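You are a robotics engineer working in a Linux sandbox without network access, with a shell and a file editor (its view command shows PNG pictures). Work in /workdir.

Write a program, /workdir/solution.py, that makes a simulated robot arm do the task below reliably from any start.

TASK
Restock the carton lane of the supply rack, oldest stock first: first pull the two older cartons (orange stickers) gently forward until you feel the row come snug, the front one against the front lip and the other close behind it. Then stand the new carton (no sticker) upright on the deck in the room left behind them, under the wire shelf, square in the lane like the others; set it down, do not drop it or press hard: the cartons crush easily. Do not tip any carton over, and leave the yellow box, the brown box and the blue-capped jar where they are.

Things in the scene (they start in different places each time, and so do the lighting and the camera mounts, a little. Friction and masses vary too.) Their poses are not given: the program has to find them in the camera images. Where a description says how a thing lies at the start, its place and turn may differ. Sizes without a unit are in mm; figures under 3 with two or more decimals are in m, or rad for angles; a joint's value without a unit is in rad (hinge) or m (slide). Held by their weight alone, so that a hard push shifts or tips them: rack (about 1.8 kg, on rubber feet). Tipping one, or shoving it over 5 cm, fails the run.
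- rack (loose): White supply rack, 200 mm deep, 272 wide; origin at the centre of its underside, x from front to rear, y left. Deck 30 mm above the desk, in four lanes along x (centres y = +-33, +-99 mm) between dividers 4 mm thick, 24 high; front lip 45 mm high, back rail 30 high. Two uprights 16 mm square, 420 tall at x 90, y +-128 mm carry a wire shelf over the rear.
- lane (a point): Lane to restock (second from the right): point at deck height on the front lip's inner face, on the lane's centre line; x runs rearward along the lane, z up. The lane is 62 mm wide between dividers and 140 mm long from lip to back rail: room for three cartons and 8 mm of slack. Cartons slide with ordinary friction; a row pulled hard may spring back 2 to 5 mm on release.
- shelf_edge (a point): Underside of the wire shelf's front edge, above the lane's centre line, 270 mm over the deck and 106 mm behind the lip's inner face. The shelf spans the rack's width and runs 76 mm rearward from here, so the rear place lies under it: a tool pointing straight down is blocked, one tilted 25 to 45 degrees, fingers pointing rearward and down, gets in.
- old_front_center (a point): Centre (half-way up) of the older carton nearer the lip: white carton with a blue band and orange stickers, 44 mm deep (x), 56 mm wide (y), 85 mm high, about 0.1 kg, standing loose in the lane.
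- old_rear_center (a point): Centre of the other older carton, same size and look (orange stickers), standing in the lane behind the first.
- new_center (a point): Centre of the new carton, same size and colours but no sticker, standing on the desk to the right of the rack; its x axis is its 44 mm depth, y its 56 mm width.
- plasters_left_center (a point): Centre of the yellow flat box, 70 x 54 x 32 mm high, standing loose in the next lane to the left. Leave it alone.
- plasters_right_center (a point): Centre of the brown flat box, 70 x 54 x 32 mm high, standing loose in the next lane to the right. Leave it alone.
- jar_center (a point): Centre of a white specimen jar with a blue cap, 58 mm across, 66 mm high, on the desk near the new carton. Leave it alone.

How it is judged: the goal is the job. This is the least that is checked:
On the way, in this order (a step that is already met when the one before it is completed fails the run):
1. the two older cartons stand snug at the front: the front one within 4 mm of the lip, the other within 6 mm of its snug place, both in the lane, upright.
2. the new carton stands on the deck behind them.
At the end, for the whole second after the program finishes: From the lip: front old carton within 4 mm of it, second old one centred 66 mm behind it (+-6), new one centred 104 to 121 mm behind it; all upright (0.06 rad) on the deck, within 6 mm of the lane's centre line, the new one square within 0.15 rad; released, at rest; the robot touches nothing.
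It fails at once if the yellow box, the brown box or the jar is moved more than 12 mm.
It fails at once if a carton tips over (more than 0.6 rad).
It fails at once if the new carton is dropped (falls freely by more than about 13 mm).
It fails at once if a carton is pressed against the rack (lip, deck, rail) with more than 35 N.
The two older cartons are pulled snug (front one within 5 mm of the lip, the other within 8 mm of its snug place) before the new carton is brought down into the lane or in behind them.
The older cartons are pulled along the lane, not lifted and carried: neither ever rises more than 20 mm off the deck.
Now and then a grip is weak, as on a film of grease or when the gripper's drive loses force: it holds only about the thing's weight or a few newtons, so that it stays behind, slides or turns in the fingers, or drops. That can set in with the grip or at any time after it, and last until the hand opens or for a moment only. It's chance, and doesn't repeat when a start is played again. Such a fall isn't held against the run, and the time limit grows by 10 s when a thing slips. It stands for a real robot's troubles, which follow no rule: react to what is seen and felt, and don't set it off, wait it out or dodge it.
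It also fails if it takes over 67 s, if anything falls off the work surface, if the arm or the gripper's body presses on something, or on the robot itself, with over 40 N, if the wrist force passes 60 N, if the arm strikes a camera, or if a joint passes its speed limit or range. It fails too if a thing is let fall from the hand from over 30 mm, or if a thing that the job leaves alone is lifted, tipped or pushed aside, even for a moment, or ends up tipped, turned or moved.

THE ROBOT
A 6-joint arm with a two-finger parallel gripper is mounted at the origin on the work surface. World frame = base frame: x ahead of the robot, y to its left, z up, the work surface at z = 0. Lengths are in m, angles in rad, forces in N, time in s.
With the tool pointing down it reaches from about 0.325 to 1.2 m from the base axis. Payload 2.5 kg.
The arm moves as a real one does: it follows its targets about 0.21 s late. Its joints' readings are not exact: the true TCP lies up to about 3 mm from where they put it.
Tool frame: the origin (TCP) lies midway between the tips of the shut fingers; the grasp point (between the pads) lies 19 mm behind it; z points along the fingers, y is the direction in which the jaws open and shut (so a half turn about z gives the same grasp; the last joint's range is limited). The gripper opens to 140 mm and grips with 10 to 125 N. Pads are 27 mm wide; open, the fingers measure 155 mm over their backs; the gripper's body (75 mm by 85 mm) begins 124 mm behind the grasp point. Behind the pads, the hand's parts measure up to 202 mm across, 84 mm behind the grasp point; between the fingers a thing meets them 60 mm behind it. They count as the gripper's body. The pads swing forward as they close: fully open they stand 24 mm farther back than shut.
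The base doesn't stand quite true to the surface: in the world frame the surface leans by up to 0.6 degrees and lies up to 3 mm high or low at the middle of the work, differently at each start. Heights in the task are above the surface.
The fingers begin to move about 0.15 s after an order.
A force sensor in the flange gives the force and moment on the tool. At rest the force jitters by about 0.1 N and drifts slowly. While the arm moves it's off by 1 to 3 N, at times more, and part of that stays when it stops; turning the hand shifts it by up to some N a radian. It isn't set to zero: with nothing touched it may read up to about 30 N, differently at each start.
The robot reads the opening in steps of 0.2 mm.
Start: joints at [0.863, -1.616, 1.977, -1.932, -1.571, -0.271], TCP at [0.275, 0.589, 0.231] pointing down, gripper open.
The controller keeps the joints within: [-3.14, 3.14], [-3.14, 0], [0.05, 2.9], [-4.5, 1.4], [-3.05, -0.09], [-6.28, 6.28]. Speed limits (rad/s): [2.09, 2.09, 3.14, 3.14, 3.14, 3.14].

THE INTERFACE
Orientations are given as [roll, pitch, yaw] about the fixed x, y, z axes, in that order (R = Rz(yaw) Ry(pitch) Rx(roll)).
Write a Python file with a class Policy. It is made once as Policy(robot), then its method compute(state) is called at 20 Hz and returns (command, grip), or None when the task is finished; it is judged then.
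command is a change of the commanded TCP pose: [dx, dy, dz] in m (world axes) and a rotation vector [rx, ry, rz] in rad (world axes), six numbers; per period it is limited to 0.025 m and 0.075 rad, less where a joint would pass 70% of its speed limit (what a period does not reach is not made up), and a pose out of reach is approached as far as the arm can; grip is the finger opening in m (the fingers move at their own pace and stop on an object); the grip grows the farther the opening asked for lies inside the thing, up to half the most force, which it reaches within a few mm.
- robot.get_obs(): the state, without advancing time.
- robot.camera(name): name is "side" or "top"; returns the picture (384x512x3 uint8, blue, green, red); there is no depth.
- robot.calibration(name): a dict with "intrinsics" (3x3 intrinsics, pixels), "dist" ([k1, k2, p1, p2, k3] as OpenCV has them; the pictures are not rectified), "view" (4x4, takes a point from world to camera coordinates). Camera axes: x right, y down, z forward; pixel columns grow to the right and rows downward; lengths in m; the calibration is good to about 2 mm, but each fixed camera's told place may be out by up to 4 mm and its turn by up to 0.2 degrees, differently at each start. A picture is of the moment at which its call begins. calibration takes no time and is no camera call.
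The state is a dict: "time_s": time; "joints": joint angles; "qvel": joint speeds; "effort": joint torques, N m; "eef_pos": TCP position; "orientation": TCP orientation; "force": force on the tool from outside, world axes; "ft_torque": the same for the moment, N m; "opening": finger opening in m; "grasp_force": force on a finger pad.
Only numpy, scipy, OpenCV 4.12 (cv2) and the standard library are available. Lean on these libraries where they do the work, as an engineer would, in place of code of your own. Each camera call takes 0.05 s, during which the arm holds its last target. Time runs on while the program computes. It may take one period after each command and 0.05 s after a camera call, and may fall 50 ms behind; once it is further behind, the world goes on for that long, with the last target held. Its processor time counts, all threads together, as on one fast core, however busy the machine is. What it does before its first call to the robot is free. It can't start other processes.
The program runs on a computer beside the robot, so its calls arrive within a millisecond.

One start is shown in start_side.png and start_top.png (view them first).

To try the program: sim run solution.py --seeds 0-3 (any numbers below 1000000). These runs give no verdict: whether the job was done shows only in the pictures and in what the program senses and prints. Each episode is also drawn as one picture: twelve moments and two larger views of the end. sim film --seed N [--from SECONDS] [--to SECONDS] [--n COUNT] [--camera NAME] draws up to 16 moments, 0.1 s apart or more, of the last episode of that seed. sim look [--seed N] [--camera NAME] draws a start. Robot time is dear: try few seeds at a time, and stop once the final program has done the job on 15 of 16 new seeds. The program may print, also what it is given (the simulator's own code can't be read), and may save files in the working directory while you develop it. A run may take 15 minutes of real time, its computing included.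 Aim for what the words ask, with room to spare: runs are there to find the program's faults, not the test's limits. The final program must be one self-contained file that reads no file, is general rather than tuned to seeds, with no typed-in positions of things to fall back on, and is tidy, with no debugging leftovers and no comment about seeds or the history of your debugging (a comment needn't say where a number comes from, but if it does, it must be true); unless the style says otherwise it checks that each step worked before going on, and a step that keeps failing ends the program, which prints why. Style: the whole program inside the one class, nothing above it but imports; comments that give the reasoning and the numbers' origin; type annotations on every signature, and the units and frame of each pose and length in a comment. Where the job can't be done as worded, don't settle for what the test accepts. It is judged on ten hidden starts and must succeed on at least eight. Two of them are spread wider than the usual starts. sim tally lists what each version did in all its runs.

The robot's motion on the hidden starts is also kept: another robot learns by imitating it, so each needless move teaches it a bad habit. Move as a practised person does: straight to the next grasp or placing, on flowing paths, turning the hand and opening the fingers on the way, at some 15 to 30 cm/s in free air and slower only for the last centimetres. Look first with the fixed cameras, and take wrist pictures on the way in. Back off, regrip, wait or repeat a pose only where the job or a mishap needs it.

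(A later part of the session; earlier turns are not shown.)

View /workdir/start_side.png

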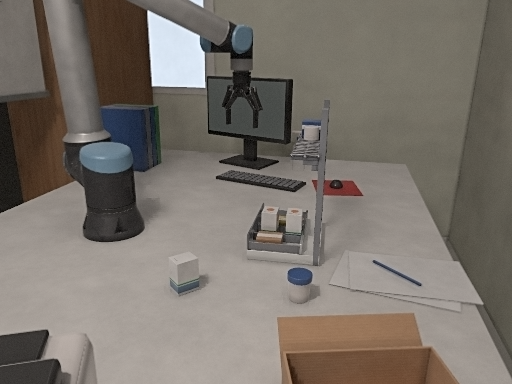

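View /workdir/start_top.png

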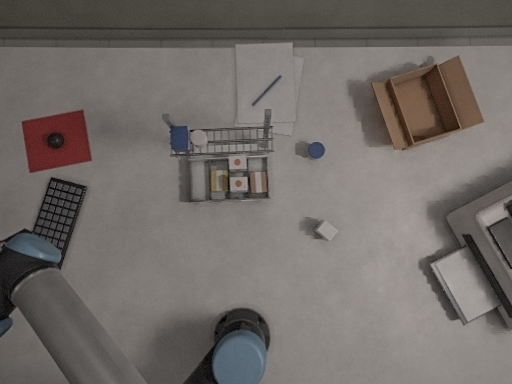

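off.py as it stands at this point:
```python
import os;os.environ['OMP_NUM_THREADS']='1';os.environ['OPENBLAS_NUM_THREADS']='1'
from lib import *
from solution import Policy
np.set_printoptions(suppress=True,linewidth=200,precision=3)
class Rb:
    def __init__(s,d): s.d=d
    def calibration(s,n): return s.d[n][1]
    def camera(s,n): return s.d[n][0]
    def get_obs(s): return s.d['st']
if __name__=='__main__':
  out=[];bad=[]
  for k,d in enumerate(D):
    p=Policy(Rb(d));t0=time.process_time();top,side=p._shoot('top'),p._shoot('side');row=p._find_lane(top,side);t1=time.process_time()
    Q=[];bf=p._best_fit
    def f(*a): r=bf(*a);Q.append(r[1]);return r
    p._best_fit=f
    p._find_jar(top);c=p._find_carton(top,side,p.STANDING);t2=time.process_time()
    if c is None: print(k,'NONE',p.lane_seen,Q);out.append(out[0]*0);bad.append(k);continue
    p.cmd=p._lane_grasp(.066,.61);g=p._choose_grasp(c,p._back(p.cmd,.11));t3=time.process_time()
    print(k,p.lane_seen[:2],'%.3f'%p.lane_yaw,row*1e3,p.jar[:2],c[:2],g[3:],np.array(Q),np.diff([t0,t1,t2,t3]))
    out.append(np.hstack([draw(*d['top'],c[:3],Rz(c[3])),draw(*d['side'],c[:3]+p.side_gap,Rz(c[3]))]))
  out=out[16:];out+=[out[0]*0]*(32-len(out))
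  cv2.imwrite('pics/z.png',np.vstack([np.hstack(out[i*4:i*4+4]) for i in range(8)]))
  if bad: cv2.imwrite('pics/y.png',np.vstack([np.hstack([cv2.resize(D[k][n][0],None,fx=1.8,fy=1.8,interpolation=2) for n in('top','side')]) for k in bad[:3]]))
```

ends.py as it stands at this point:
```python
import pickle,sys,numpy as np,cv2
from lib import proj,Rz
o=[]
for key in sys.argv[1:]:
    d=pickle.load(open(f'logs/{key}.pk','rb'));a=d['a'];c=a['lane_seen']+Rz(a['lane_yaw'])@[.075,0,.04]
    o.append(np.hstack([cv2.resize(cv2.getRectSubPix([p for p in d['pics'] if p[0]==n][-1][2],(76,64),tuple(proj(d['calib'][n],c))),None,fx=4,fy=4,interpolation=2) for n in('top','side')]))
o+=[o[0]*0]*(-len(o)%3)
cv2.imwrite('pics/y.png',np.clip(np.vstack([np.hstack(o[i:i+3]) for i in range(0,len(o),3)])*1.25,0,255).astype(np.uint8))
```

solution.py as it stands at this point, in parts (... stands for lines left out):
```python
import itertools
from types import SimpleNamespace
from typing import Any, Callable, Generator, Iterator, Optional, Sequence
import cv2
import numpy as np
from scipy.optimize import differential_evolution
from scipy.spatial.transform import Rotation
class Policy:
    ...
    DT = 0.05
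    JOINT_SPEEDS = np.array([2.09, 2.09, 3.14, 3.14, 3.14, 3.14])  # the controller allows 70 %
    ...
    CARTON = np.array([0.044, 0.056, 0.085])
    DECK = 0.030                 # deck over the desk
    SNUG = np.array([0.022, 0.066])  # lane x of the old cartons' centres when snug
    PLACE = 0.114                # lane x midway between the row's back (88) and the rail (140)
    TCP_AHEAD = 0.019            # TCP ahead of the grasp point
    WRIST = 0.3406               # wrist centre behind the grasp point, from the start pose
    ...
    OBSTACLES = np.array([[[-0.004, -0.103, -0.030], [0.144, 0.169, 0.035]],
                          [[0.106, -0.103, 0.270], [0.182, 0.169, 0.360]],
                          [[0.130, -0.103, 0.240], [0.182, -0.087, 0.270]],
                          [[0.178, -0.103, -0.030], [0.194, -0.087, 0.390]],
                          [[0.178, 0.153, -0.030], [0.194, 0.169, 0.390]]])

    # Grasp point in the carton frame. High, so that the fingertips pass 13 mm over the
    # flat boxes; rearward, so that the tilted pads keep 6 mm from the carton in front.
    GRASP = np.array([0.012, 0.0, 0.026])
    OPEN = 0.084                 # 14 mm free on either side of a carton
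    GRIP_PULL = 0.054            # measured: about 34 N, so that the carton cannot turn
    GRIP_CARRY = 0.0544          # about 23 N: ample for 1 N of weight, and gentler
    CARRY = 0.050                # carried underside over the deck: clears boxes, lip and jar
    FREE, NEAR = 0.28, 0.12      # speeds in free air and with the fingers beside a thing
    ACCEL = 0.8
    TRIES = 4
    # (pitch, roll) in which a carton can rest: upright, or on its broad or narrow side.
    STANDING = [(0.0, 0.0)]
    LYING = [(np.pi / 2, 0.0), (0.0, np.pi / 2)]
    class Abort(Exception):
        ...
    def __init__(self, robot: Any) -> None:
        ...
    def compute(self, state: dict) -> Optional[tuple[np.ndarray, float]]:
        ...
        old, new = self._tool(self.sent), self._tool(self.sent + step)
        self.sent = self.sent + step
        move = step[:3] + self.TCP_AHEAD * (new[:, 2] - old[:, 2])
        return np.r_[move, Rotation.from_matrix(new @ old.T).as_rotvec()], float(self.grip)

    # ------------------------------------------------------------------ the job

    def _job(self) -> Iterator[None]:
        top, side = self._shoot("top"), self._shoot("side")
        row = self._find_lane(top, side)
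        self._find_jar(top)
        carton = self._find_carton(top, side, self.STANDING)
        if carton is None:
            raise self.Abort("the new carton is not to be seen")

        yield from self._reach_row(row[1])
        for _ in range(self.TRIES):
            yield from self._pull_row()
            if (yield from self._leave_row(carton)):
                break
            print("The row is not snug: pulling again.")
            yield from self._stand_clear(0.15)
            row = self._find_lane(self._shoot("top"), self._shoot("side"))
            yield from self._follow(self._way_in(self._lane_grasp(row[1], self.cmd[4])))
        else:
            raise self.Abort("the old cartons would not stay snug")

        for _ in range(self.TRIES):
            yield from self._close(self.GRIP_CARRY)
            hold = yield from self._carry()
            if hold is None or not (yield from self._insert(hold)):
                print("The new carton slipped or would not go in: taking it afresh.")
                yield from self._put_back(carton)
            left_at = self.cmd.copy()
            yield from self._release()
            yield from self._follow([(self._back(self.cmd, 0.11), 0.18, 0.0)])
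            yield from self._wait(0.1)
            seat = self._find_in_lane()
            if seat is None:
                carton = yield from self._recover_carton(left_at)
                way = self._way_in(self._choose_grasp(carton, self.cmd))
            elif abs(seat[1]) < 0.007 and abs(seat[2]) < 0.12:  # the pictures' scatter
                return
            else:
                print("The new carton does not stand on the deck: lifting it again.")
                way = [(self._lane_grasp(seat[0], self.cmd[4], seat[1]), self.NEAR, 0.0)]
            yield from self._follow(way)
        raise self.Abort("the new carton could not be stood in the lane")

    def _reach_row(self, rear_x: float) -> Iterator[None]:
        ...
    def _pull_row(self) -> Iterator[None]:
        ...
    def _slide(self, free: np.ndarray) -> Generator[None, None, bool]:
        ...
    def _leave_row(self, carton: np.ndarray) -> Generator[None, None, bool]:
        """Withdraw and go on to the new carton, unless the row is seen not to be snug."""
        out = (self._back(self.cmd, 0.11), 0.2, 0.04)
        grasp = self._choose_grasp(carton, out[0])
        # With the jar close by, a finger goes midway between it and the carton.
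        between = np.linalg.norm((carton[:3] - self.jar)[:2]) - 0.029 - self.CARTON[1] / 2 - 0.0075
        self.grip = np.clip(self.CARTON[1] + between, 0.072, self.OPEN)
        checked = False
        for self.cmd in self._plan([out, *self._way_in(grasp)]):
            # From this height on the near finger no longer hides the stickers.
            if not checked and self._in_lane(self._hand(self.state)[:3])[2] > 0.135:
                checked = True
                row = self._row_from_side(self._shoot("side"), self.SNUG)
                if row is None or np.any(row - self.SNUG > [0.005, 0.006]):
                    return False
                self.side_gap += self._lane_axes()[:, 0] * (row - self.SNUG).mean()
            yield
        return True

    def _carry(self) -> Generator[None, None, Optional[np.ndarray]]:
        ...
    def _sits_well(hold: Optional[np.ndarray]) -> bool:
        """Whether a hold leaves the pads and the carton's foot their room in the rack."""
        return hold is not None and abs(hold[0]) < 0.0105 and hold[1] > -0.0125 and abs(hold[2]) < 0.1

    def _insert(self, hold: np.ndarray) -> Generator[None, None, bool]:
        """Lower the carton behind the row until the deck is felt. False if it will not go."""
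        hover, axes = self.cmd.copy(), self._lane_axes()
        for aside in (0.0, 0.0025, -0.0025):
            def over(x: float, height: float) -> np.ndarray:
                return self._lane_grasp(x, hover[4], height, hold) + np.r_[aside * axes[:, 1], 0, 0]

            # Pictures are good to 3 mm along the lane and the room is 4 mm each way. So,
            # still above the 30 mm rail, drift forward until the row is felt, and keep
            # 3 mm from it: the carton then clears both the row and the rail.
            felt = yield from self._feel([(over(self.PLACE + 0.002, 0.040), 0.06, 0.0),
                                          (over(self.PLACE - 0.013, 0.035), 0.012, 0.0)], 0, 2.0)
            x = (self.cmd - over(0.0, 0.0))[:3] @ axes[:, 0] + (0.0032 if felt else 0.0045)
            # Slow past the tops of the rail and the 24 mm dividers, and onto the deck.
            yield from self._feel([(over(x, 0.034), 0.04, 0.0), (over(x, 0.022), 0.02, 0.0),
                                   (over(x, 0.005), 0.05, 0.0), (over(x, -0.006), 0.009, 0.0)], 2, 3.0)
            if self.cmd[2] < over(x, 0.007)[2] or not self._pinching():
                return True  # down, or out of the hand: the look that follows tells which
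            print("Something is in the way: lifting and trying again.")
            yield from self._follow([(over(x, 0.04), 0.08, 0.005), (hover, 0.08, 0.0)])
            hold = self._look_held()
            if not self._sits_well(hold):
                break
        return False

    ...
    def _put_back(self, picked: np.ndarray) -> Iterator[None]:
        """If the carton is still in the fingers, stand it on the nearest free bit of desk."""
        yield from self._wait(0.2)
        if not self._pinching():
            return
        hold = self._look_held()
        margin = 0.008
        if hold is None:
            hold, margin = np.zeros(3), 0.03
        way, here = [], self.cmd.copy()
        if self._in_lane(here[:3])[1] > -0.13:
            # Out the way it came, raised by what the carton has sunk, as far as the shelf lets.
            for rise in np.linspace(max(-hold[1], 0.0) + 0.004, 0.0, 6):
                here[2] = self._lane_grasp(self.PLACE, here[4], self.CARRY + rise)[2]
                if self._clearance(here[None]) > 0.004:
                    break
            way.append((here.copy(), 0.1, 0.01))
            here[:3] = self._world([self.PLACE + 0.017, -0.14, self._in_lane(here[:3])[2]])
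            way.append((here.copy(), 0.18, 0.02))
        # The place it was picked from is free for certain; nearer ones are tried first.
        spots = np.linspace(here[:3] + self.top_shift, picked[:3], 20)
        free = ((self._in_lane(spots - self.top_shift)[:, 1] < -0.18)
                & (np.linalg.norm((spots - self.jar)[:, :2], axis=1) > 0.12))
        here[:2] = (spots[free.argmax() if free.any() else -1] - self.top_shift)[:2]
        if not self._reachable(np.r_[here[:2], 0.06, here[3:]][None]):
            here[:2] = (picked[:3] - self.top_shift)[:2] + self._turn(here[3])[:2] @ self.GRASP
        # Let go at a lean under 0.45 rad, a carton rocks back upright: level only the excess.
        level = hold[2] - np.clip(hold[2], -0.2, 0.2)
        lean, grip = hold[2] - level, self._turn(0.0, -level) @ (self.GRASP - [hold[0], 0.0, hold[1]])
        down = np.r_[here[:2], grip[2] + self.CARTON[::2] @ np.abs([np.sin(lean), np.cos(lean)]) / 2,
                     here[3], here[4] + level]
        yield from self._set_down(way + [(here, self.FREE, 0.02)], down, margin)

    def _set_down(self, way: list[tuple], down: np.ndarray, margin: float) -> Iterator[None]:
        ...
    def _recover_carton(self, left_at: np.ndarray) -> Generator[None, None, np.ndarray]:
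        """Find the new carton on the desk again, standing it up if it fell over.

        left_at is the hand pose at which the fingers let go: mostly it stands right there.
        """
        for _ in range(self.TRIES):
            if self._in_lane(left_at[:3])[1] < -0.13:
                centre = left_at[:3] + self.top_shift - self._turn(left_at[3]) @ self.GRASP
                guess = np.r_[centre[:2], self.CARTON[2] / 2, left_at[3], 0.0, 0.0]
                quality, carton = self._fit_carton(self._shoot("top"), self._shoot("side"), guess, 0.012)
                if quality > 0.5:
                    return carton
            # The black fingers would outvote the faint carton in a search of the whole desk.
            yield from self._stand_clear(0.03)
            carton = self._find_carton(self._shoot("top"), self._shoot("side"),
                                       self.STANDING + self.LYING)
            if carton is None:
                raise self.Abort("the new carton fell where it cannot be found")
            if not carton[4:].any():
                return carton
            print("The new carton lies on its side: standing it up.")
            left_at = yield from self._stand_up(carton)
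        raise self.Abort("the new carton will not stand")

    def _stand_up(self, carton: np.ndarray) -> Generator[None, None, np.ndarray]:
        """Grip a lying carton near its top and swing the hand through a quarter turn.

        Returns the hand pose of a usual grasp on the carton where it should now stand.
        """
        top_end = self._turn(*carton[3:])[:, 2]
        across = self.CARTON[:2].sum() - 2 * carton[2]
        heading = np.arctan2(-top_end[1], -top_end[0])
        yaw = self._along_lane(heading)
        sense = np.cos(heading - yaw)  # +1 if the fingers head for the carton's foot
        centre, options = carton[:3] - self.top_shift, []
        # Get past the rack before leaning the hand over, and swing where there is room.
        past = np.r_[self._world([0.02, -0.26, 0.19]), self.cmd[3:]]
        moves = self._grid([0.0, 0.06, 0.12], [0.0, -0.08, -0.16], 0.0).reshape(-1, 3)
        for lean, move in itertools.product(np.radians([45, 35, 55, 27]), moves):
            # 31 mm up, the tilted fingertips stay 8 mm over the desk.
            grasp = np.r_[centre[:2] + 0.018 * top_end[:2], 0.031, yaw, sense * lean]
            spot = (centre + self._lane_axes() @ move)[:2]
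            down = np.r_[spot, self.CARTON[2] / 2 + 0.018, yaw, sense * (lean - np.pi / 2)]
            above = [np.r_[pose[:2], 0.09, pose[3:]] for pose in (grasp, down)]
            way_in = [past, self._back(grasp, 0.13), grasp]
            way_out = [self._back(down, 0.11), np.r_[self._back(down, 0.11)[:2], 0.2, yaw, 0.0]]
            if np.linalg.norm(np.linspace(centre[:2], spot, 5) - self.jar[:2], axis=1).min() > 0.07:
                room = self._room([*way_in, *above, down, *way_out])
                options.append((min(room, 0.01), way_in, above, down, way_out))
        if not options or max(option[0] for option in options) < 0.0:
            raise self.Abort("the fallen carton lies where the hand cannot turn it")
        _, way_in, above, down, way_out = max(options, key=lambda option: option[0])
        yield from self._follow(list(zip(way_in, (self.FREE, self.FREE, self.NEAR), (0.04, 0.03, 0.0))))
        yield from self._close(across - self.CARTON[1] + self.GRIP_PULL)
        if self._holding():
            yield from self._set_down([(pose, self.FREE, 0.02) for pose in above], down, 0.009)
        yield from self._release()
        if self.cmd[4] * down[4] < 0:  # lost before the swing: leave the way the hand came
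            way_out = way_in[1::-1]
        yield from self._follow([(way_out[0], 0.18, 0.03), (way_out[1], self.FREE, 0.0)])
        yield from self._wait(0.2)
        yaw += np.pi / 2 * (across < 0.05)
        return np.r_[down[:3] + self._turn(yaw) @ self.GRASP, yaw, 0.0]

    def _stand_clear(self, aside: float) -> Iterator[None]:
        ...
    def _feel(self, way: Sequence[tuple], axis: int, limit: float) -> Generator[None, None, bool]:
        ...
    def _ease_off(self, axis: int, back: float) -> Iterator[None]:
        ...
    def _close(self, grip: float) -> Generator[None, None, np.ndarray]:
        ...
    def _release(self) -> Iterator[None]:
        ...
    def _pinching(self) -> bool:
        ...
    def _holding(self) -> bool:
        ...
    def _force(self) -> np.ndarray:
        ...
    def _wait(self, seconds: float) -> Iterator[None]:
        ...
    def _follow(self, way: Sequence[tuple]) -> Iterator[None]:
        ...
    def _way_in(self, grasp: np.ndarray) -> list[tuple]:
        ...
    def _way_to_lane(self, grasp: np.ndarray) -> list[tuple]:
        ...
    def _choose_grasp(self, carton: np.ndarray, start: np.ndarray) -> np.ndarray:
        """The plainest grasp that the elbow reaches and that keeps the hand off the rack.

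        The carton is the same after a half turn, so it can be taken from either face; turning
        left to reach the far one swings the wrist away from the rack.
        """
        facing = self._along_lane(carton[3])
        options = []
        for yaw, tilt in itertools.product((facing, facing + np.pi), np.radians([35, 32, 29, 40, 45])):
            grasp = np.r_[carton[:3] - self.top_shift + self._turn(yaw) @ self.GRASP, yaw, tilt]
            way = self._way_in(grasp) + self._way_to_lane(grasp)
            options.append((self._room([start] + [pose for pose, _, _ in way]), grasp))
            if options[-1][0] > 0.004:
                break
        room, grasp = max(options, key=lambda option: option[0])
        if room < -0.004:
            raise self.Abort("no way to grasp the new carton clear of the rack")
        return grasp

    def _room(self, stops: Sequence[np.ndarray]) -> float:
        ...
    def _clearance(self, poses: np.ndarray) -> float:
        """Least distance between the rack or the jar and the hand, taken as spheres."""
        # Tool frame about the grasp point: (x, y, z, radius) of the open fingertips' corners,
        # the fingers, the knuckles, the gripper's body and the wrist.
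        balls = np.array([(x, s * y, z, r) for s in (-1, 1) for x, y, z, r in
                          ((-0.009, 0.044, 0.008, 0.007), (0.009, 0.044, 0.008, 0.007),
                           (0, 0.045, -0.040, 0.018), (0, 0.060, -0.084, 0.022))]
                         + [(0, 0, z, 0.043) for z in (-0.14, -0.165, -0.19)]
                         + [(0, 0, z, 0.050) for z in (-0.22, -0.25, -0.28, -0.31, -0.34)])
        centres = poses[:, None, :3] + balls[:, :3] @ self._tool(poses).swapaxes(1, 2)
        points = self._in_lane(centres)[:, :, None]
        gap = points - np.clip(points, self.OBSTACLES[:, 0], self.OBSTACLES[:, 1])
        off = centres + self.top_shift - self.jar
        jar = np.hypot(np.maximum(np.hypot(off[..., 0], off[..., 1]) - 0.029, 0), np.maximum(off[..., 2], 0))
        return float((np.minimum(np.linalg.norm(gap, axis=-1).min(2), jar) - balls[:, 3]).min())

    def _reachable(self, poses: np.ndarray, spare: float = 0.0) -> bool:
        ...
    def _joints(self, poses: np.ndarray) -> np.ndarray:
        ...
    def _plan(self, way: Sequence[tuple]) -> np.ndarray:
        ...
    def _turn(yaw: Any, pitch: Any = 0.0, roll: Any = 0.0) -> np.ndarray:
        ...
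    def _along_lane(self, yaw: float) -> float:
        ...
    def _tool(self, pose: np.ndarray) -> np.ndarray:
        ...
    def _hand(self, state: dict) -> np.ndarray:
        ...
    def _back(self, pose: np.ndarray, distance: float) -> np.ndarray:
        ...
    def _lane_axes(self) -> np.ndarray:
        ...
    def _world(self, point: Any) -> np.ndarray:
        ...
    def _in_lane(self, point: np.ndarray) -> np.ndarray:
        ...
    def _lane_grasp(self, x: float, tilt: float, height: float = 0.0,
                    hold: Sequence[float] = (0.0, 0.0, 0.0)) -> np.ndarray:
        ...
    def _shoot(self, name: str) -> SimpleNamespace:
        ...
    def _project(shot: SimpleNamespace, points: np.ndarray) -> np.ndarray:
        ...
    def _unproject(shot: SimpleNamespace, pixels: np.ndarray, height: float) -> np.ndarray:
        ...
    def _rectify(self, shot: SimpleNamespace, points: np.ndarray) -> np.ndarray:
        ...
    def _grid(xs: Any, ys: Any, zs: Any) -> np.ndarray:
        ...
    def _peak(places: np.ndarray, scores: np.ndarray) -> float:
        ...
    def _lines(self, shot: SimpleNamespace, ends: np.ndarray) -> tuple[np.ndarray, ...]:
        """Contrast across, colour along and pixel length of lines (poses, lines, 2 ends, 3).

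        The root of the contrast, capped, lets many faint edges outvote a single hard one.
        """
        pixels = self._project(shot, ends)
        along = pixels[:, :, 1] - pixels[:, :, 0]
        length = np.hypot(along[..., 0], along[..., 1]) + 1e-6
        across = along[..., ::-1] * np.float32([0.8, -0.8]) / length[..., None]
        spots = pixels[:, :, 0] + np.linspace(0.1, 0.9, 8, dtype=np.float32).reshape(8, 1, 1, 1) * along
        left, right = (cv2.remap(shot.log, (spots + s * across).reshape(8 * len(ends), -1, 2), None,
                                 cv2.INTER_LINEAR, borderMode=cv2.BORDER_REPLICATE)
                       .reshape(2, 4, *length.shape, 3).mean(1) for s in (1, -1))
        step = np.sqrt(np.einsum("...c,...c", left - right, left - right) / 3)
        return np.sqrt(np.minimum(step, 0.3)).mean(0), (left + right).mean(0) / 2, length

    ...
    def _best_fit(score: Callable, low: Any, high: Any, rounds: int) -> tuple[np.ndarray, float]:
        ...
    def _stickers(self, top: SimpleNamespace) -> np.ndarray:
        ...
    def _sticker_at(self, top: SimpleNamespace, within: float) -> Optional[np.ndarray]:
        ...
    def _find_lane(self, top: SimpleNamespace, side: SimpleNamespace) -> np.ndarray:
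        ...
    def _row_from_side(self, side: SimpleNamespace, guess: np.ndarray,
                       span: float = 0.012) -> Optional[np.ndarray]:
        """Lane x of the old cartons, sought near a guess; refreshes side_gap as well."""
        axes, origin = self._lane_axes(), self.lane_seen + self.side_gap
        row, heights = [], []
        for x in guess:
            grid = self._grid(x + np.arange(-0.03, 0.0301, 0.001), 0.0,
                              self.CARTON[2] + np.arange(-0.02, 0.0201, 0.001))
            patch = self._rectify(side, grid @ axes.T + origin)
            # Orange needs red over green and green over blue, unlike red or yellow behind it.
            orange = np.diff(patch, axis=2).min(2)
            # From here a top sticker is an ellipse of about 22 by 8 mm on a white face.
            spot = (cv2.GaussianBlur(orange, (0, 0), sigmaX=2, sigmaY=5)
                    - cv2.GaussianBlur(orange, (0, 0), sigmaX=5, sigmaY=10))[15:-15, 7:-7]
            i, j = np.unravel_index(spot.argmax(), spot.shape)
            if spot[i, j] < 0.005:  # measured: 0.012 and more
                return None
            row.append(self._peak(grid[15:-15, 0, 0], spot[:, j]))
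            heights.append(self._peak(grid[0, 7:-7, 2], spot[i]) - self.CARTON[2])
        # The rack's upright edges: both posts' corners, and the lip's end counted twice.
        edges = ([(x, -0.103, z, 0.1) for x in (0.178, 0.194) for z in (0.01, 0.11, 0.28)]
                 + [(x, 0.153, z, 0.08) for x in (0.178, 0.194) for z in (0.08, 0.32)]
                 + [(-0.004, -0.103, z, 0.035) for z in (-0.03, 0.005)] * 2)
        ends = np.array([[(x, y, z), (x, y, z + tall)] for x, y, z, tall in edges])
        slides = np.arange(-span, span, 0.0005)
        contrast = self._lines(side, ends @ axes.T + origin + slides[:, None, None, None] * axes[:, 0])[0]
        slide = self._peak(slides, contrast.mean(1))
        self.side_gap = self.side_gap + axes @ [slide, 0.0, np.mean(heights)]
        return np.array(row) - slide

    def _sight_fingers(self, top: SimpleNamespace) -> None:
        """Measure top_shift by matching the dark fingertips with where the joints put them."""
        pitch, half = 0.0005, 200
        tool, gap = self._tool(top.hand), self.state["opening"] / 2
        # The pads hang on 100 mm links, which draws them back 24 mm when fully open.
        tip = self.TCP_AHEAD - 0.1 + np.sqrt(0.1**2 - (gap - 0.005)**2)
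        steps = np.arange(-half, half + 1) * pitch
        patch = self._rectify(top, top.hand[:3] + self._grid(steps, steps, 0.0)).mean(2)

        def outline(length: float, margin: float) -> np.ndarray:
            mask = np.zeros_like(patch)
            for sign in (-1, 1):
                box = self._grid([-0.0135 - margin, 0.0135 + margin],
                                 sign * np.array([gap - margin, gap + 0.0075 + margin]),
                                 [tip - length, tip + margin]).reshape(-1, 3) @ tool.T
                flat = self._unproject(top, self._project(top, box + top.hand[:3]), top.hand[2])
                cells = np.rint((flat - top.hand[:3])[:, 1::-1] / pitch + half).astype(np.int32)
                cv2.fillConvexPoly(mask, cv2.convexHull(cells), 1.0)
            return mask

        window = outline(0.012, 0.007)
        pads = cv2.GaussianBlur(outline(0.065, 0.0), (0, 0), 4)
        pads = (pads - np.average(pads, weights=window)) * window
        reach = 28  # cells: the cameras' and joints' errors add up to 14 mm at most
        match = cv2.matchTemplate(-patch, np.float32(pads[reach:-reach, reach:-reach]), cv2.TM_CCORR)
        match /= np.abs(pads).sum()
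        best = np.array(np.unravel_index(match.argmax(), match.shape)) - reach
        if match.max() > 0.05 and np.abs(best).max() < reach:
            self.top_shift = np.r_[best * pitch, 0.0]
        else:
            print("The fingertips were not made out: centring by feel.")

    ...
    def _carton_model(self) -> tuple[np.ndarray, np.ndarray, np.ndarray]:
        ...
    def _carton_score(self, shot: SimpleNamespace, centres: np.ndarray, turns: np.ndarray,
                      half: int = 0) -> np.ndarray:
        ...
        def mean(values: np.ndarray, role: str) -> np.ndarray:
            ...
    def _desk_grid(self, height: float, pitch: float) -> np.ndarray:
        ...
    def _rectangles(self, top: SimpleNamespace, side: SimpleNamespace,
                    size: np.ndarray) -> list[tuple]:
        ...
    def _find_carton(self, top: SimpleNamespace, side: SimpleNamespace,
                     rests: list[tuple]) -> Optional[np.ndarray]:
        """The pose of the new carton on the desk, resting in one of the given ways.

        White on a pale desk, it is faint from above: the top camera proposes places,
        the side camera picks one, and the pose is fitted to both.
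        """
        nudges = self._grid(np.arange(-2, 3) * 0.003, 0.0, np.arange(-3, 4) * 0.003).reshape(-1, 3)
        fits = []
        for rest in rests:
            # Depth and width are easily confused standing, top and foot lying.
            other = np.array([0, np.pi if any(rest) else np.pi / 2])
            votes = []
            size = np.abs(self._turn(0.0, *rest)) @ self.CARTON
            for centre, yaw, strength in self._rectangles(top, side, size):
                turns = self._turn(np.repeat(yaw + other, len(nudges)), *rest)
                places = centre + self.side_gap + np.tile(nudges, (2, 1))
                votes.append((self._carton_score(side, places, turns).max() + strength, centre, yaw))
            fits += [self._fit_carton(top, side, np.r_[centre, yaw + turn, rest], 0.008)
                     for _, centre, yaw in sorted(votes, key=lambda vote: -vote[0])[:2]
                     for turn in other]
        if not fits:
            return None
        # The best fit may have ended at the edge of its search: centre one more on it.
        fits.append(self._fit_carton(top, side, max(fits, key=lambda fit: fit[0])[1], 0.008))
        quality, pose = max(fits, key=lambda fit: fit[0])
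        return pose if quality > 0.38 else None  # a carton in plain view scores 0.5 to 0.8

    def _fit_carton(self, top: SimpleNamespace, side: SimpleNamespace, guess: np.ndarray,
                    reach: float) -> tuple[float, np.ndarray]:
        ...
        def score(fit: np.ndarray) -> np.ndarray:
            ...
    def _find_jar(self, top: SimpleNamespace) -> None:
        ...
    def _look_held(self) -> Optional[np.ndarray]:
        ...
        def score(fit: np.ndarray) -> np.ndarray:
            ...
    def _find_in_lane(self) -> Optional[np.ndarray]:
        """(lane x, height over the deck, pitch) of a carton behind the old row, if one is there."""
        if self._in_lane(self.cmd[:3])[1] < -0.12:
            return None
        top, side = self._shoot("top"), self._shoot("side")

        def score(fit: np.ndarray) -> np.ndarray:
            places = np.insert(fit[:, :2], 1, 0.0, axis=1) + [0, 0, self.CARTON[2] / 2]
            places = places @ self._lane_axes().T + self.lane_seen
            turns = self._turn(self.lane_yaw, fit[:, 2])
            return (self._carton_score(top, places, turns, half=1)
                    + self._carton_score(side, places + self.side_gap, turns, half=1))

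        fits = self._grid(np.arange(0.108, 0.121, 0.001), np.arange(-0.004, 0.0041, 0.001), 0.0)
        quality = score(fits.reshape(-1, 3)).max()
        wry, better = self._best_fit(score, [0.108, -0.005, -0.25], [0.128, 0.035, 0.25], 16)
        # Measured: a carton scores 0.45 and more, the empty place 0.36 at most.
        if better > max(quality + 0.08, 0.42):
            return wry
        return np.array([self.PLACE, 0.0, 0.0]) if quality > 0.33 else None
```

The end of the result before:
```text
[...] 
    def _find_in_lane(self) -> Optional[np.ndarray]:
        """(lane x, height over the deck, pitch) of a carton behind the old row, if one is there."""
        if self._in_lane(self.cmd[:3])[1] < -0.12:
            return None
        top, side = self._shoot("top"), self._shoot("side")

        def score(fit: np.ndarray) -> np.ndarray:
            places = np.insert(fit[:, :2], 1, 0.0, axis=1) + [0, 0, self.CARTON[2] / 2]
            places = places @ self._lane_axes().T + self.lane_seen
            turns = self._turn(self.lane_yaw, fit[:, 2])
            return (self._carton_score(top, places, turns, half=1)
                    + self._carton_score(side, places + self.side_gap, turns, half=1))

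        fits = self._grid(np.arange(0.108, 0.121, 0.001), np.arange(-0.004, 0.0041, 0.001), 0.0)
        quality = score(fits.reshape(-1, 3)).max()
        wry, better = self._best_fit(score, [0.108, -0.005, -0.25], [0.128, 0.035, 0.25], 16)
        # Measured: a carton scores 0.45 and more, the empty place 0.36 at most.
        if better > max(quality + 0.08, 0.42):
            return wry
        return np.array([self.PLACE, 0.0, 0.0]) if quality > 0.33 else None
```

```bash
cd /workdir; cat > e9.py <<'E'
exec(open('ed.py').read())
rep("""            yield from self._stand_clear(0.15)
""","""            tilt = self.cmd[4]
            yield from self._stand_clear(0.15)
""")
rep("self._lane_grasp(row[1], self.cmd[4])","self._lane_grasp(row[1], tilt)")
rep("measured: about 34 N","measured: 30 to 34 N")
rep("the empty place 0.36 at most","the empty place 0.37 at most")
rep("if quality > 0.33 else None","if quality > 0.38 else None")
rep("""        return hold is not None and abs(hold[0]) < 0.0105 and hold[1] > -0.0125 and abs(hold[2]) < 0.1""",
"""        return (hold is not None and abs(hold[0]) < 0.0105 and hold[1] > -0.0125
                and abs(hold[2]) < 0.1)""")
rep("""                return self._lane_grasp(x, hover[4], height, hold) + np.r_[aside * axes[:, 1], 0, 0]
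""","""                pose = self._lane_grasp(x, hover[4], height, hold)
                return pose + np.r_[aside * axes[:, 1], 0, 0]
""")
rep("""            yield from self._feel([(over(x, 0.034), 0.04, 0.0), (over(x, 0.022), 0.02, 0.0),
                                   (over(x, 0.005), 0.05, 0.0), (over(x, -0.006), 0.009, 0.0)], 2, 3.0)
""","""            stages = ((0.034, 0.04), (0.022, 0.02), (0.005, 0.05), (-0.006, 0.009))
            yield from self._feel([(over(x, z), speed, 0.0) for z, speed in stages], 2, 3.0)
""")
cut("        lean, grip = hold[2] - level","        yield from self._set_down(way + [(here",'''        lean = abs(hold[2] - level)
        grip = self._turn(0.0, -level) @ (self.GRASP - [hold[0], 0.0, hold[1]])
        height = grip[2] + self.CARTON[::2] @ [np.sin(lean), np.cos(lean)] / 2
        down = np.r_[here[:2], height, here[3], here[4] + level]
''')
rep("""                quality, carton = self._fit_carton(self._shoot("top"), self._shoot("side"), guess, 0.012)
""","""                top, side = self._shoot("top"), self._shoot("side")
                quality, carton = self._fit_carton(top, side, guess, 0.012)
""")
rep("""        yield from self._follow(list(zip(way_in, (self.FREE, self.FREE, self.NEAR), (0.04, 0.03, 0.0))))
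""","""        speeds, radii = (self.FREE, self.FREE, self.NEAR), (0.04, 0.03, 0.0)
        yield from self._follow(list(zip(way_in, speeds, radii)))
""")
rep("""        for yaw, tilt in itertools.product((facing, facing + np.pi), np.radians([35, 32, 29, 40, 45])):
""","""        tilts = np.radians([35, 32, 29, 40, 45])
        for yaw, tilt in itertools.product((facing, facing + np.pi), tilts):
""")
rep("""        jar = np.hypot(np.maximum(np.hypot(off[..., 0], off[..., 1]) - 0.029, 0), np.maximum(off[..., 2], 0))
""","""        jar = np.hypot(np.maximum(np.hypot(off[..., 0], off[..., 1]) - self.JAR_RADIUS, 0),
                       np.maximum(off[..., 2], 0))
""")
rep("""        between = np.linalg.norm((carton[:3] - self.jar)[:2]) - 0.029 - self.CARTON[1] / 2 - 0.0075
""","""        between = (np.linalg.norm((carton[:3] - self.jar)[:2])
                   - self.JAR_RADIUS - self.CARTON[1] / 2 - self.FINGER)
""")
rep("gap + 0.0075 + margin","gap + self.FINGER + margin")
rep("    WRIST = ","    FINGER = 0.0075              # thickness: 155 mm over the backs at 140 mm opening\n    JAR_RADIUS = 0.029\n    WRIST = ")
rep("""        spots = pixels[:, :, 0] + np.linspace(0.1, 0.9, 8, dtype=np.float32).reshape(8, 1, 1, 1) * along
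""","""        shares = np.linspace(0.1, 0.9, 8, dtype=np.float32).reshape(8, 1, 1, 1)
        spots = pixels[:, :, 0] + shares * along
""")
rep("""        contrast = self._lines(side, ends @ axes.T + origin + slides[:, None, None, None] * axes[:, 0])[0]
""","""        placed = ends @ axes.T + origin + slides[:, None, None, None] * axes[:, 0]
        contrast = self._lines(side, placed)[0]
""")
rep("""        match = cv2.matchTemplate(-patch, np.float32(pads[reach:-reach, reach:-reach]), cv2.TM_CCORR)
        match /= np.abs(pads).sum()
""","""        template = np.float32(pads[reach:-reach, reach:-reach] / np.abs(pads).sum())
        match = cv2.matchTemplate(-patch, template, cv2.TM_CCORR)
""")
rep("""                votes.append((self._carton_score(side, places, turns).max() + strength, centre, yaw))
""","""                support = self._carton_score(side, places, turns).max()
                votes.append((support + strength, centre, yaw))
""")
rep("    def _job(self) -> Iterator[None]:\n","    def _job(self) -> Iterator[None]:\n        \"\"\"The whole job; like every step below, it yields once per control period.\"\"\"\n")
rep("""        pitch, half = 0.0005, 200
""","""        pitch, half = 0.0005, 200  # a patch of 0.5 mm cells, level with the grasp point
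""")
rep("""        def outline(length: float, margin: float) -> np.ndarray:
""","""        def outline(length: float, margin: float) -> np.ndarray:
            \"\"\"The patch's cells covered by the last length of both 27 mm wide pads.\"\"\"
""")
rep("self._lane_grasp(x, hover[4], height, hold)\n","self._lane_grasp(x, hover[4], height, hold)\n")
rep("""            def over(x: float, height: float) -> np.ndarray:
""","""            def over(x: float, height: float) -> np.ndarray:
                \"\"\"Hand pose for the carton at lane x, its underside height over the deck.\"\"\"
""")
rep("        for aside in (0.0, 0.0025, -0.0025):\n","        for aside in (0.0, 0.0025, -0.0025):  # lane y: a divider may be what is in the way\n")
save()
E
python3 e9.py; awk 'length>100{print FILENAME": "FNR": "length}' solution.py; sed -n 232,640p solution.py
cat > t9.py <<'E'
from off import *
for key,t in(('2198',14.4),('2765',14.7)):
    d=pickle.load(open(f'logs/{key}.pk','rb'));g=lambda n:min([p for p in d['pics'] if p[0]==n],key=lambda p:abs(p[1]['time_s']-t))
    p=Policy(Rb({'st':g('top')[1],**{n:(g(n)[2],d['calib'][n]) for n in('top','side')}}))
    print(p._find_lane(p._shoot('top'),p._shoot('side')),p.lane_seen,p.lane_yaw,d['a']['lane_seen'],d['a']['lane_yaw'])
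E
python3 t9.py
```

```text
        self.grip = np.clip(self.CARTON[1] + between, 0.072, self.OPEN)
        checked = False
        for self.cmd in self._plan([out, *self._way_in(grasp)]):
            # From this height on the near finger no longer hides the stickers.
            if not checked and self._in_lane(self._hand(self.state)[:3])[2] > 0.135:
                checked = True
                row = self._row_from_side(self._shoot("side"), self.SNUG)
                if row is None or np.any(row - self.SNUG > [0.005, 0.006]):
                    return False
                self.side_gap += self._lane_axes()[:, 0] * (row - self.SNUG).mean()
            yield
        return True

    def _carry(self) -> Generator[None, None, Optional[np.ndarray]]:
        """Lift the carton and bring it over its place. Returns the hold, None if it slips."""
        path = self._plan(self._way_to_lane(self.cmd))
        # Look once it is up (the arm is 4 periods late), and before it passes over the brown box.
        lane = self._in_lane(path[:, :3])
        up = np.argmax(lane[:, 2] > lane[:, 2].max() - 0.02) + 4
        entry = max(np.argmax(lane[:, 1] > -0.15), up)
        looks = (up, entry) if entry > up + 5 else (entry,)
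        before = np.zeros(3)
        for i, self.cmd in enumerate(path):
            seen = self._look_held() if i in looks else None
            if seen is not None:  # a carton that is only hidden is carried on
                before = seen
            if not (self._holding() and self._sits_well(before)):
                return None
            yield
        hold = self._look_held()
        if not self._sits_well(hold):
            return None
        # Two looks that agree are averaged: a pixel is 3 mm.
        return (hold + before) / 2 if np.abs(hold - before)[:2].max() < 0.006 else hold

    @staticmethod
    def _sits_well(hold: Optional[np.ndarray]) -> bool:
        """Whether a hold leaves the pads and the carton's foot their room in the rack."""
        return (hold is not None and abs(hold[0]) < 0.0105 and hold[1] > -0.0125
                and abs(hold[2]) < 0.1)

    def _insert(self, hold: np.ndarray) -> Generator[None, None, bool]:
        """Lower the carton behind the row until the deck is felt. False if it will not go."""
        hover, axes = self.cmd.copy(), self._lane_axes()
        for aside in (0.0, 0.0025, -0.0025):  # lane y: a divider may be what is in the way
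            def over(x: float, height: float) -> np.ndarray:
                """Hand pose for the carton at lane x, its underside height over the deck."""
                pose = self._lane_grasp(x, hover[4], height, hold)
                return pose + np.r_[aside * axes[:, 1], 0, 0]

            # Pictures are good to 3 mm along the lane and the room is 4 mm each way. So,
            # still above the 30 mm rail, drift forward until the row is felt, and keep
            # 3 mm from it: the carton then clears both the row and the rail.
            felt = yield from self._feel([(over(self.PLACE + 0.002, 0.040), 0.06, 0.0),
                                          (over(self.PLACE - 0.013, 0.035), 0.012, 0.0)], 0, 2.0)
            x = (self.cmd - over(0.0, 0.0))[:3] @ axes[:, 0] + (0.0032 if felt else 0.0045)
            # Slow past the tops of the rail and the 24 mm dividers, and onto the deck.
            stages = ((0.034, 0.04), (0.022, 0.02), (0.005, 0.05), (-0.006, 0.009))
            yield from self._feel([(over(x, z), speed, 0.0) for z, speed in stages], 2, 3.0)
            if self.cmd[2] < over(x, 0.007)[2] or not self._pinching():
                return True  # down, or out of the hand: the look that follows tells which
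            print("Something is in the way: lifting and trying again.")
            yield from self._follow([(over(x, 0.04), 0.08, 0.005), (hover, 0.08, 0.0)])
            hold = self._look_held()
            if not self._sits_well(hold):
                break
        return False

    # ------------------------------------------------------------------ mishaps

    def _put_back(self, picked: np.ndarray) -> Iterator[None]:
        """If the carton is still in the fingers, stand it on the nearest free bit of desk."""
        yield from self._wait(0.2)
        if not self._pinching():
            return
        hold = self._look_held()
        margin = 0.008
        if hold is None:
            hold, margin = np.zeros(3), 0.03
        way, here = [], self.cmd.copy()
        if self._in_lane(here[:3])[1] > -0.13:
            # Out the way it came, raised by what the carton has sunk, as far as the shelf lets.
            for rise in np.linspace(max(-hold[1], 0.0) + 0.004, 0.0, 6):
                here[2] = self._lane_grasp(self.PLACE, here[4], self.CARRY + rise)[2]
                if self._clearance(here[None]) > 0.004:
                    break
            way.append((here.copy(), 0.1, 0.01))
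            here[:3] = self._world([self.PLACE + 0.017, -0.14, self._in_lane(here[:3])[2]])
            way.append((here.copy(), 0.18, 0.02))
        # The place it was picked from is free for certain; nearer ones are tried first.
        spots = np.linspace(here[:3] + self.top_shift, picked[:3], 20)
        free = ((self._in_lane(spots - self.top_shift)[:, 1] < -0.18)
                & (np.linalg.norm((spots - self.jar)[:, :2], axis=1) > 0.12))
        here[:2] = (spots[free.argmax() if free.any() else -1] - self.top_shift)[:2]
        if not self._reachable(np.r_[here[:2], 0.06, here[3:]][None]):
            here[:2] = (picked[:3] - self.top_shift)[:2] + self._turn(here[3])[:2] @ self.GRASP
        # Let go at a lean under 0.45 rad, a carton rocks back upright: level only the excess.
        level = hold[2] - np.clip(hold[2], -0.2, 0.2)
        lean = abs(hold[2] - level)
        grip = self._turn(0.0, -level) @ (self.GRASP - [hold[0], 0.0, hold[1]])
        height = grip[2] + self.CARTON[::2] @ [np.sin(lean), np.cos(lean)] / 2
        down = np.r_[here[:2], height, here[3], here[4] + level]
        yield from self._set_down(way + [(here, self.FREE, 0.02)], down, margin)

    def _set_down(self, way: list[tuple], down: np.ndarray, margin: float) -> Iterator[None]:
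        """Go along a way and on to a hand pose that puts the carton on the desk, by feel."""
        up = np.array([0, 0, 1.0, 0, 0])
        for self.cmd in self._plan(way + [(down + margin * up, self.NEAR, 0.0)]):
            if not self._pinching():
                return
            yield
        yield from self._feel([(down - 0.007 * up, 0.012, 0.0)], 2, 3.0)

    def _recover_carton(self, left_at: np.ndarray) -> Generator[None, None, np.ndarray]:
        """Find the new carton on the desk again, standing it up if it fell over.

        left_at is the hand pose at which the fingers let go: mostly it stands right there.
        """
        for _ in range(self.TRIES):
            if self._in_lane(left_at[:3])[1] < -0.13:
                centre = left_at[:3] + self.top_shift - self._turn(left_at[3]) @ self.GRASP
                guess = np.r_[centre[:2], self.CARTON[2] / 2, left_at[3], 0.0, 0.0]
                top, side = self._shoot("top"), self._shoot("side")
                quality, carton = self._fit_carton(top, side, guess, 0.012)
                if quality > 0.5:
                    return carton
            # The black fingers would outvote the faint carton in a search of the whole desk.
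            yield from self._stand_clear(0.03)
            carton = self._find_carton(self._shoot("top"), self._shoot("side"),
                                       self.STANDING + self.LYING)
            if carton is None:
                raise self.Abort("the new carton fell where it cannot be found")
            if not carton[4:].any():
                return carton
            print("The new carton lies on its side: standing it up.")
            left_at = yield from self._stand_up(carton)
        raise self.Abort("the new carton will not stand")

    def _stand_up(self, carton: np.ndarray) -> Generator[None, None, np.ndarray]:
        """Grip a lying carton near its top and swing the hand through a quarter turn.

        Returns the hand pose of a usual grasp on the carton where it should now stand.
        """
        top_end = self._turn(*carton[3:])[:, 2]
        across = self.CARTON[:2].sum() - 2 * carton[2]
        heading = np.arctan2(-top_end[1], -top_end[0])
        yaw = self._along_lane(heading)
        sense = np.cos(heading - yaw)  # +1 if the fingers head for the carton's foot
        centre, options = carton[:3] - self.top_shift, []
        # Get past the rack before leaning the hand over, and swing where there is room.
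        past = np.r_[self._world([0.02, -0.26, 0.19]), self.cmd[3:]]
        moves = self._grid([0.0, 0.06, 0.12], [0.0, -0.08, -0.16], 0.0).reshape(-1, 3)
        for lean, move in itertools.product(np.radians([45, 35, 55, 27]), moves):
            # 31 mm up, the tilted fingertips stay 8 mm over the desk.
            grasp = np.r_[centre[:2] + 0.018 * top_end[:2], 0.031, yaw, sense * lean]
            spot = (centre + self._lane_axes() @ move)[:2]
            down = np.r_[spot, self.CARTON[2] / 2 + 0.018, yaw, sense * (lean - np.pi / 2)]
            above = [np.r_[pose[:2], 0.09, pose[3:]] for pose in (grasp, down)]
            way_in = [past, self._back(grasp, 0.13), grasp]
            way_out = [self._back(down, 0.11), np.r_[self._back(down, 0.11)[:2], 0.2, yaw, 0.0]]
            if np.linalg.norm(np.linspace(centre[:2], spot, 5) - self.jar[:2], axis=1).min() > 0.07:
                room = self._room([*way_in, *above, down, *way_out])
                options.append((min(room, 0.01), way_in, above, down, way_out))
        if not options or max(option[0] for option in options) < 0.0:
            raise self.Abort("the fallen carton lies where the hand cannot turn it")
        _, way_in, above, down, way_out = max(options, key=lambda option: option[0])
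        speeds, radii = (self.FREE, self.FREE, self.NEAR), (0.04, 0.03, 0.0)
        yield from self._follow(list(zip(way_in, speeds, radii)))
        yield from self._close(across - self.CARTON[1] + self.GRIP_PULL)
        if self._holding():
            yield from self._set_down([(pose, self.FREE, 0.02) for pose in above], down, 0.009)
        yield from self._release()
        if self.cmd[4] * down[4] < 0:  # lost before the swing: leave the way the hand came
            way_out = way_in[1::-1]
        yield from self._follow([(way_out[0], 0.18, 0.03), (way_out[1], self.FREE, 0.0)])
        yield from self._wait(0.2)
        yaw += np.pi / 2 * (across < 0.05)
        return np.r_[down[:3] + self._turn(yaw) @ self.GRASP, yaw, 0.0]

    def _stand_clear(self, aside: float) -> Iterator[None]:
        """Hold the hand over the rack's front, at lane y = aside, out of the cameras' way."""
        front, clear = (np.r_[self._world([0.02, y, 0.19]), self.lane_yaw, np.radians(22)]
                        for y in (min(self._in_lane(self.cmd[:3])[1], 0.0), aside))
        yield from self._follow([(front, self.FREE, 0.06), (clear, self.FREE, 0.0)])
        yield from self._wait(0.2)

    # ------------------------------------------------------------------ hand and arm

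    def _feel(self, way: Sequence[tuple], axis: int, limit: float) -> Generator[None, None, bool]:
        """Carry along a way until the force along a lane axis rises by limit; True if so."""
        recent = [self._force()[axis]] * 8
        for self.cmd in self._plan(way):
            yield
            recent = recent[1:] + [self._force()[axis]]
            # A rise within 0.4 s is contact; the sensor's own errors creep more slowly.
            if recent[-1] - np.median(recent[:4]) > limit:
                yield from self._ease_off(axis, 0.0003)
                return True
            if not self._pinching():
                break
        return False

    def _ease_off(self, axis: int, back: float) -> Iterator[None]:
        """Stop at a contact: cancel the lead of the command along a lane axis."""
        along = self._lane_axes()[:, axis]
        self.cmd = self.cmd.copy()
        self.cmd[:3] += along * ((self._hand(self.state) - self.cmd)[:3] @ along + back)
        yield

    def _close(self, grip: float) -> Generator[None, None, np.ndarray]:
        """Shut the fingers on a carton, giving way sideways if it is met off centre.

        The fingers slow down for the last millimetres while the arm settles. Returns the
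        wrist force (lane axes) from just before they touch.
        """
        for self.grip in grip + np.array([0.018, 0.012, 0.008, 0.005, 0.003, 0.0015]):
            yield
        self.grip, free = grip, self._force()
        jaws = self._tool(self.cmd)[:, 1]
        for i in range(12):
            yield
            push = self._lane_axes() @ (self._force() - free) @ jaws
            if abs(push) > 3.0:
                self.cmd[:3] += jaws * np.clip(4e-5 * push, -0.0007, 0.0007)
            elif i >= 3 and self._holding():
                break
        return free

    def _release(self) -> Iterator[None]:
        """Open the fingers and wait until they are off the carton."""
        shut, self.grip = self.state["opening"], self.OPEN
        for _ in range(20):
            yield
            if self.state["opening"] > min(shut + 0.004, self.OPEN - 0.002):
                return
        raise self.Abort("the fingers do not open")

    def _pinching(self) -> bool:
        """Whether a carton keeps the fingers from shutting the last millimetre or two."""
        return 0.0003 < self.state["opening"] - self.grip < 0.004

    def _holding(self) -> bool:
        """Whether a carton is gripped, and the drive is giving its force."""
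        return self._pinching() and self.state["grasp_force"] > 8.0

    def _force(self) -> np.ndarray:
        """Wrist force in lane axes, not zeroed."""
        return self.state["force"] @ self._lane_axes()

    def _wait(self, seconds: float) -> Iterator[None]:
        for _ in range(round(seconds / self.DT)):
            yield

    def _follow(self, way: Sequence[tuple]) -> Iterator[None]:
        for self.cmd in self._plan(way):
            yield

    # ------------------------------------------------------------------ paths
    # A way is a list of (hand pose, speed towards it, radius by which its corner is cut).

    def _way_in(self, grasp: np.ndarray) -> list[tuple]:
        return [(self._back(grasp, 0.10), self.FREE, 0.04), (grasp, self.NEAR, 0.0)]

    def _way_to_lane(self, grasp: np.ndarray) -> list[tuple]:
        """Up, over to the right of the rack, then sideways in between the row and the upright."""
        hover = self._lane_grasp(self.PLACE + 0.0045, grasp[4], self.CARRY)
        lift, entry = grasp.copy(), hover.copy()
        lift[2] = hover[2]
        if abs(self._in_lane(grasp[:3])[1]) < 0.03:  # it is in the lane already
            return [(lift, 0.06, 0.0), (hover, 0.06, 0.0)]
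        entry[:3] += self._lane_axes() @ [0.0, -0.14, 0.005]
        lift[2] = entry[2]
        return [(lift, 0.2, 0.04), (entry, self.FREE, 0.06), (hover, 0.2, 0.0)]

    def _choose_grasp(self, carton: np.ndarray, start: np.ndarray) -> np.ndarray:
        """The plainest grasp that the elbow reaches and that keeps the hand off the rack.

        The carton is the same after a half turn, so it can be taken from either face; turning
        left to reach the far one swings the wrist away from the rack.
        """
        facing = self._along_lane(carton[3])
        options = []
        tilts = np.radians([35, 32, 29, 40, 45])
        for yaw, tilt in itertools.product((facing, facing + np.pi), tilts):
            grasp = np.r_[carton[:3] - self.top_shift + self._turn(yaw) @ self.GRASP, yaw, tilt]
            way = self._way_in(grasp) + self._way_to_lane(grasp)
            options.append((self._room([start] + [pose for pose, _, _ in way]), grasp))
            if options[-1][0] > 0.004:
                break
        room, grasp = max(options, key=lambda option: option[0])
        if room < -0.004:
            raise self.Abort("no way to grasp the new carton clear of the rack")
        return grasp

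    def _room(self, stops: Sequence[np.ndarray]) -> float:
        """The hand's least clearance on straight legs between poses; -1 if out of reach."""
        poses = np.linspace(stops[:-1], stops[1:], 10).reshape(-1, 5)
        return self._clearance(poses) if self._reachable(poses) else -1.0

    def _clearance(self, poses: np.ndarray) -> float:
        """Least distance between the rack or the jar and the hand, taken as spheres."""
        # Tool frame about the grasp point: (x, y, z, radius) of the open fingertips' corners,
        # the fingers, the knuckles, the gripper's body and the wrist.
        balls = np.array([(x, s * y, z, r) for s in (-1, 1) for x, y, z, r in
                          ((-0.009, 0.044, 0.008, 0.007), (0.009, 0.044, 0.008, 0.007),
                           (0, 0.045, -0.040, 0.018), (0, 0.060, -0.084, 0.022))]
                         + [(0, 0, z, 0.043) for z in (-0.14, -0.165, -0.19)]
                         + [(0, 0, z, 0.050) for z in (-0.22, -0.25, -0.28, -0.31, -0.34)])
        centres = poses[:, None, :3] + balls[:, :3] @ self._tool(poses).swapaxes(1, 2)
        points = self._in_lane(centres)[:, :, None]
        gap = points - np.clip(points, self.OBSTACLES[:, 0], self.OBSTACLES[:, 1])
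        off = centres + self.top_shift - self.jar
        jar = np.hypot(np.maximum(np.hypot(off[..., 0], off[..., 1]) - self.JAR_RADIUS, 0),
                       np.maximum(off[..., 2], 0))
        return float((np.minimum(np.linalg.norm(gap, axis=-1).min(2), jar) - balls[:, 3]).min())

    def _reachable(self, poses: np.ndarray, spare: float = 0.0) -> bool:
        """Tilted near the base, the hand folds the elbow towards its 2.9 rad limit and brings
        the wrist towards the 174 mm circle around the base axis that it cannot enter."""
        elbow = self._joints(poses)[:, 2]
        wrist = poses[:, :2] - self.WRIST * self._tool(poses)[:, :2, 2]
        return bool(np.all((elbow > 0.3) & (elbow < 2.88) & (np.hypot(*wrist.T) > 0.205 + spare)))

    def _joints(self, poses: np.ndarray) -> np.ndarray:
        """Joint angles along a path of hand poses, those of the wrist up to a constant.

        The link lengths are a UR10e's, which reproduce the start pose from its joints.
        """
        upper, fore, tool = 0.6127, 0.57155, self._tool(poses)
        wrist = poses[:, :3] - self.WRIST * tool[:, :, 2]
        pan = np.arctan2(wrist[:, 1], wrist[:, 0]) - np.arcsin(
            np.minimum(0.17415 / np.hypot(wrist[:, 0], wrist[:, 1]), 1.0))
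        out, across, _ = self._turn(pan).transpose(2, 0, 1)
        link = np.cross(across, tool[:, :, 2])
        link /= np.linalg.norm(link, axis=1, keepdims=True)
        end = wrist + 0.11985 * link
        reach, height = (end * out).sum(1), end[:, 2] - 0.1807
        elbow = np.arccos(np.clip(
            (reach**2 + height**2 - upper**2 - fore**2) / (2 * upper * fore), -1, 1))
        lift = -np.arctan2(height, reach) - np.arctan2(fore * np.sin(elbow),
                                                       upper + fore * np.cos(elbow))
        bend = np.arctan2(link[:, 2], -(link * out).sum(1)) - lift - elbow
        swing = np.arccos((across * tool[:, :, 2]).sum(1))
        spin = np.arctan2((link * tool[:, :, 0]).sum(1), (link * tool[:, :, 1]).sum(1))
        return np.unwrap(np.c_[pan, lift, elbow, bend, swing, spin], axis=0)

    def _plan(self, way: Sequence[tuple]) -> np.ndarray:
        """Hand poses, one per period, from the commanded pose along a way, rest to rest."""
        scale = np.array([1, 1, 1, 0.22, 0.22])  # m per rad: turns stay under 1.3 rad/s
        stops = np.array([self.cmd] + [w[0] for w in way]) * scale
        legs = np.diff(stops, axis=0)
        lengths = np.linalg.norm(legs, axis=1) + 1e-9
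        points, speeds = [stops[:1]], [[0.0]]
        u = np.linspace(0, 1, 21)[1:, None]
        for i, (_, speed, radius) in enumerate(way):
            cut = min(radius, 0.48 * lengths[i:i + 2].min()) if i + 1 < len(way) else 0.0
            corner = stops[i + 1]
            before = corner - legs[i] * cut / lengths[i]
            points.append(points[-1][-1] * (1 - u) + before * u)
            speeds.append(np.full(len(u), speed))
            if cut:
                after = corner + legs[i + 1] * cut / lengths[i + 1]
                points.append(before * (1 - u)**2 + corner * 2 * u * (1 - u) + after * u**2)
                speeds.append(speed + (way[i + 1][1] - speed) * u[:, 0])
        points, speeds = np.vstack(points), np.concatenate(speeds)
        step = np.linalg.norm(np.diff(points, axis=0), axis=1) + 1e-9
        bend = np.linalg.norm(np.diff(np.diff(points, axis=0) / step[:, None], axis=0), axis=1)
        speeds[1:-1] = np.minimum(speeds[1:-1], np.sqrt(
            self.ACCEL * (step[1:] + step[:-1]) / 2 / (bend + 1e-9)))
        limits = 0.58 * self.JOINT_SPEEDS
        least = (np.abs(np.diff(self._joints(points / scale), axis=0)) / limits).max(1)
        speeds[1:] = np.minimum(speeds[1:], step / (least + 1e-12))
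        speeds[-1] = 0.0
        # Greatest speeds that the acceleration allows, forward and then backward.
        gain = 2 * self.ACCEL * np.r_[0, step.cumsum()]
        square = gain + np.minimum.accumulate(speeds**2 - gain)
        square = np.minimum.accumulate((square + gain)[::-1])[::-1] - gain
        speeds = np.sqrt(np.maximum(square, 1e-6))
        times = np.r_[0, (2 * step / (speeds[1:] + speeds[:-1])).cumsum()]
        ticks = np.linspace(0, times[-1], int(times[-1] / self.DT) + 2)[1:]
        return np.stack([np.interp(ticks, times, axis) for axis in (points / scale).T], axis=1)

    # ------------------------------------------------------------------ frames

    @staticmethod
    def _turn(yaw: Any, pitch: Any = 0.0, roll: Any = 0.0) -> np.ndarray:
        """Rz(yaw) Ry(pitch) Rx(roll), for single angles or arrays of them."""
        angles = np.stack(np.broadcast_arrays(roll, pitch, yaw), axis=-1)
        return Rotation.from_euler("xyz", angles).as_matrix()

    def _along_lane(self, yaw: float) -> float:
        """A yaw or its opposite, whichever is nearer the lane's."""
        return self.lane_yaw + (yaw - self.lane_yaw + np.pi / 2) % np.pi - np.pi / 2

    def _tool(self, pose: np.ndarray) -> np.ndarray:
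        """The tool's axes (columns, world) at one or many hand poses."""
        return self._turn(pose[..., 3], -pose[..., 4], np.pi)

    def _hand(self, state: dict) -> np.ndarray:
        """The measured hand pose."""
        _, pitch, yaw = state["orientation"]
        fingers = Rotation.from_euler("xyz", state["orientation"]).as_matrix()[:, 2]
        return np.r_[state["eef_pos"] - self.TCP_AHEAD * fingers, yaw, -pitch]

    def _back(self, pose: np.ndarray, distance: float) -> np.ndarray:
        """A hand pose drawn back along the fingers; more steeply up where the base is near."""
        for share in (1.0, 0.7, 0.4, 0.1):
            back = pose - np.r_[distance * self._tool(pose)[:, 2] * [share, share, 1], 0, 0]
            if self._reachable(back[None], 0.015):
[0.023 0.067] [ 0.442 -0.052  0.03 ] -0.09713472327883335 [ 0.443 -0.052  0.03 ] -0.10031954994791699
[0.023 0.068] [0.516 0.047 0.03 ] -0.07155223565992509 [0.518 0.047 0.03 ] -0.07139041434570821
```

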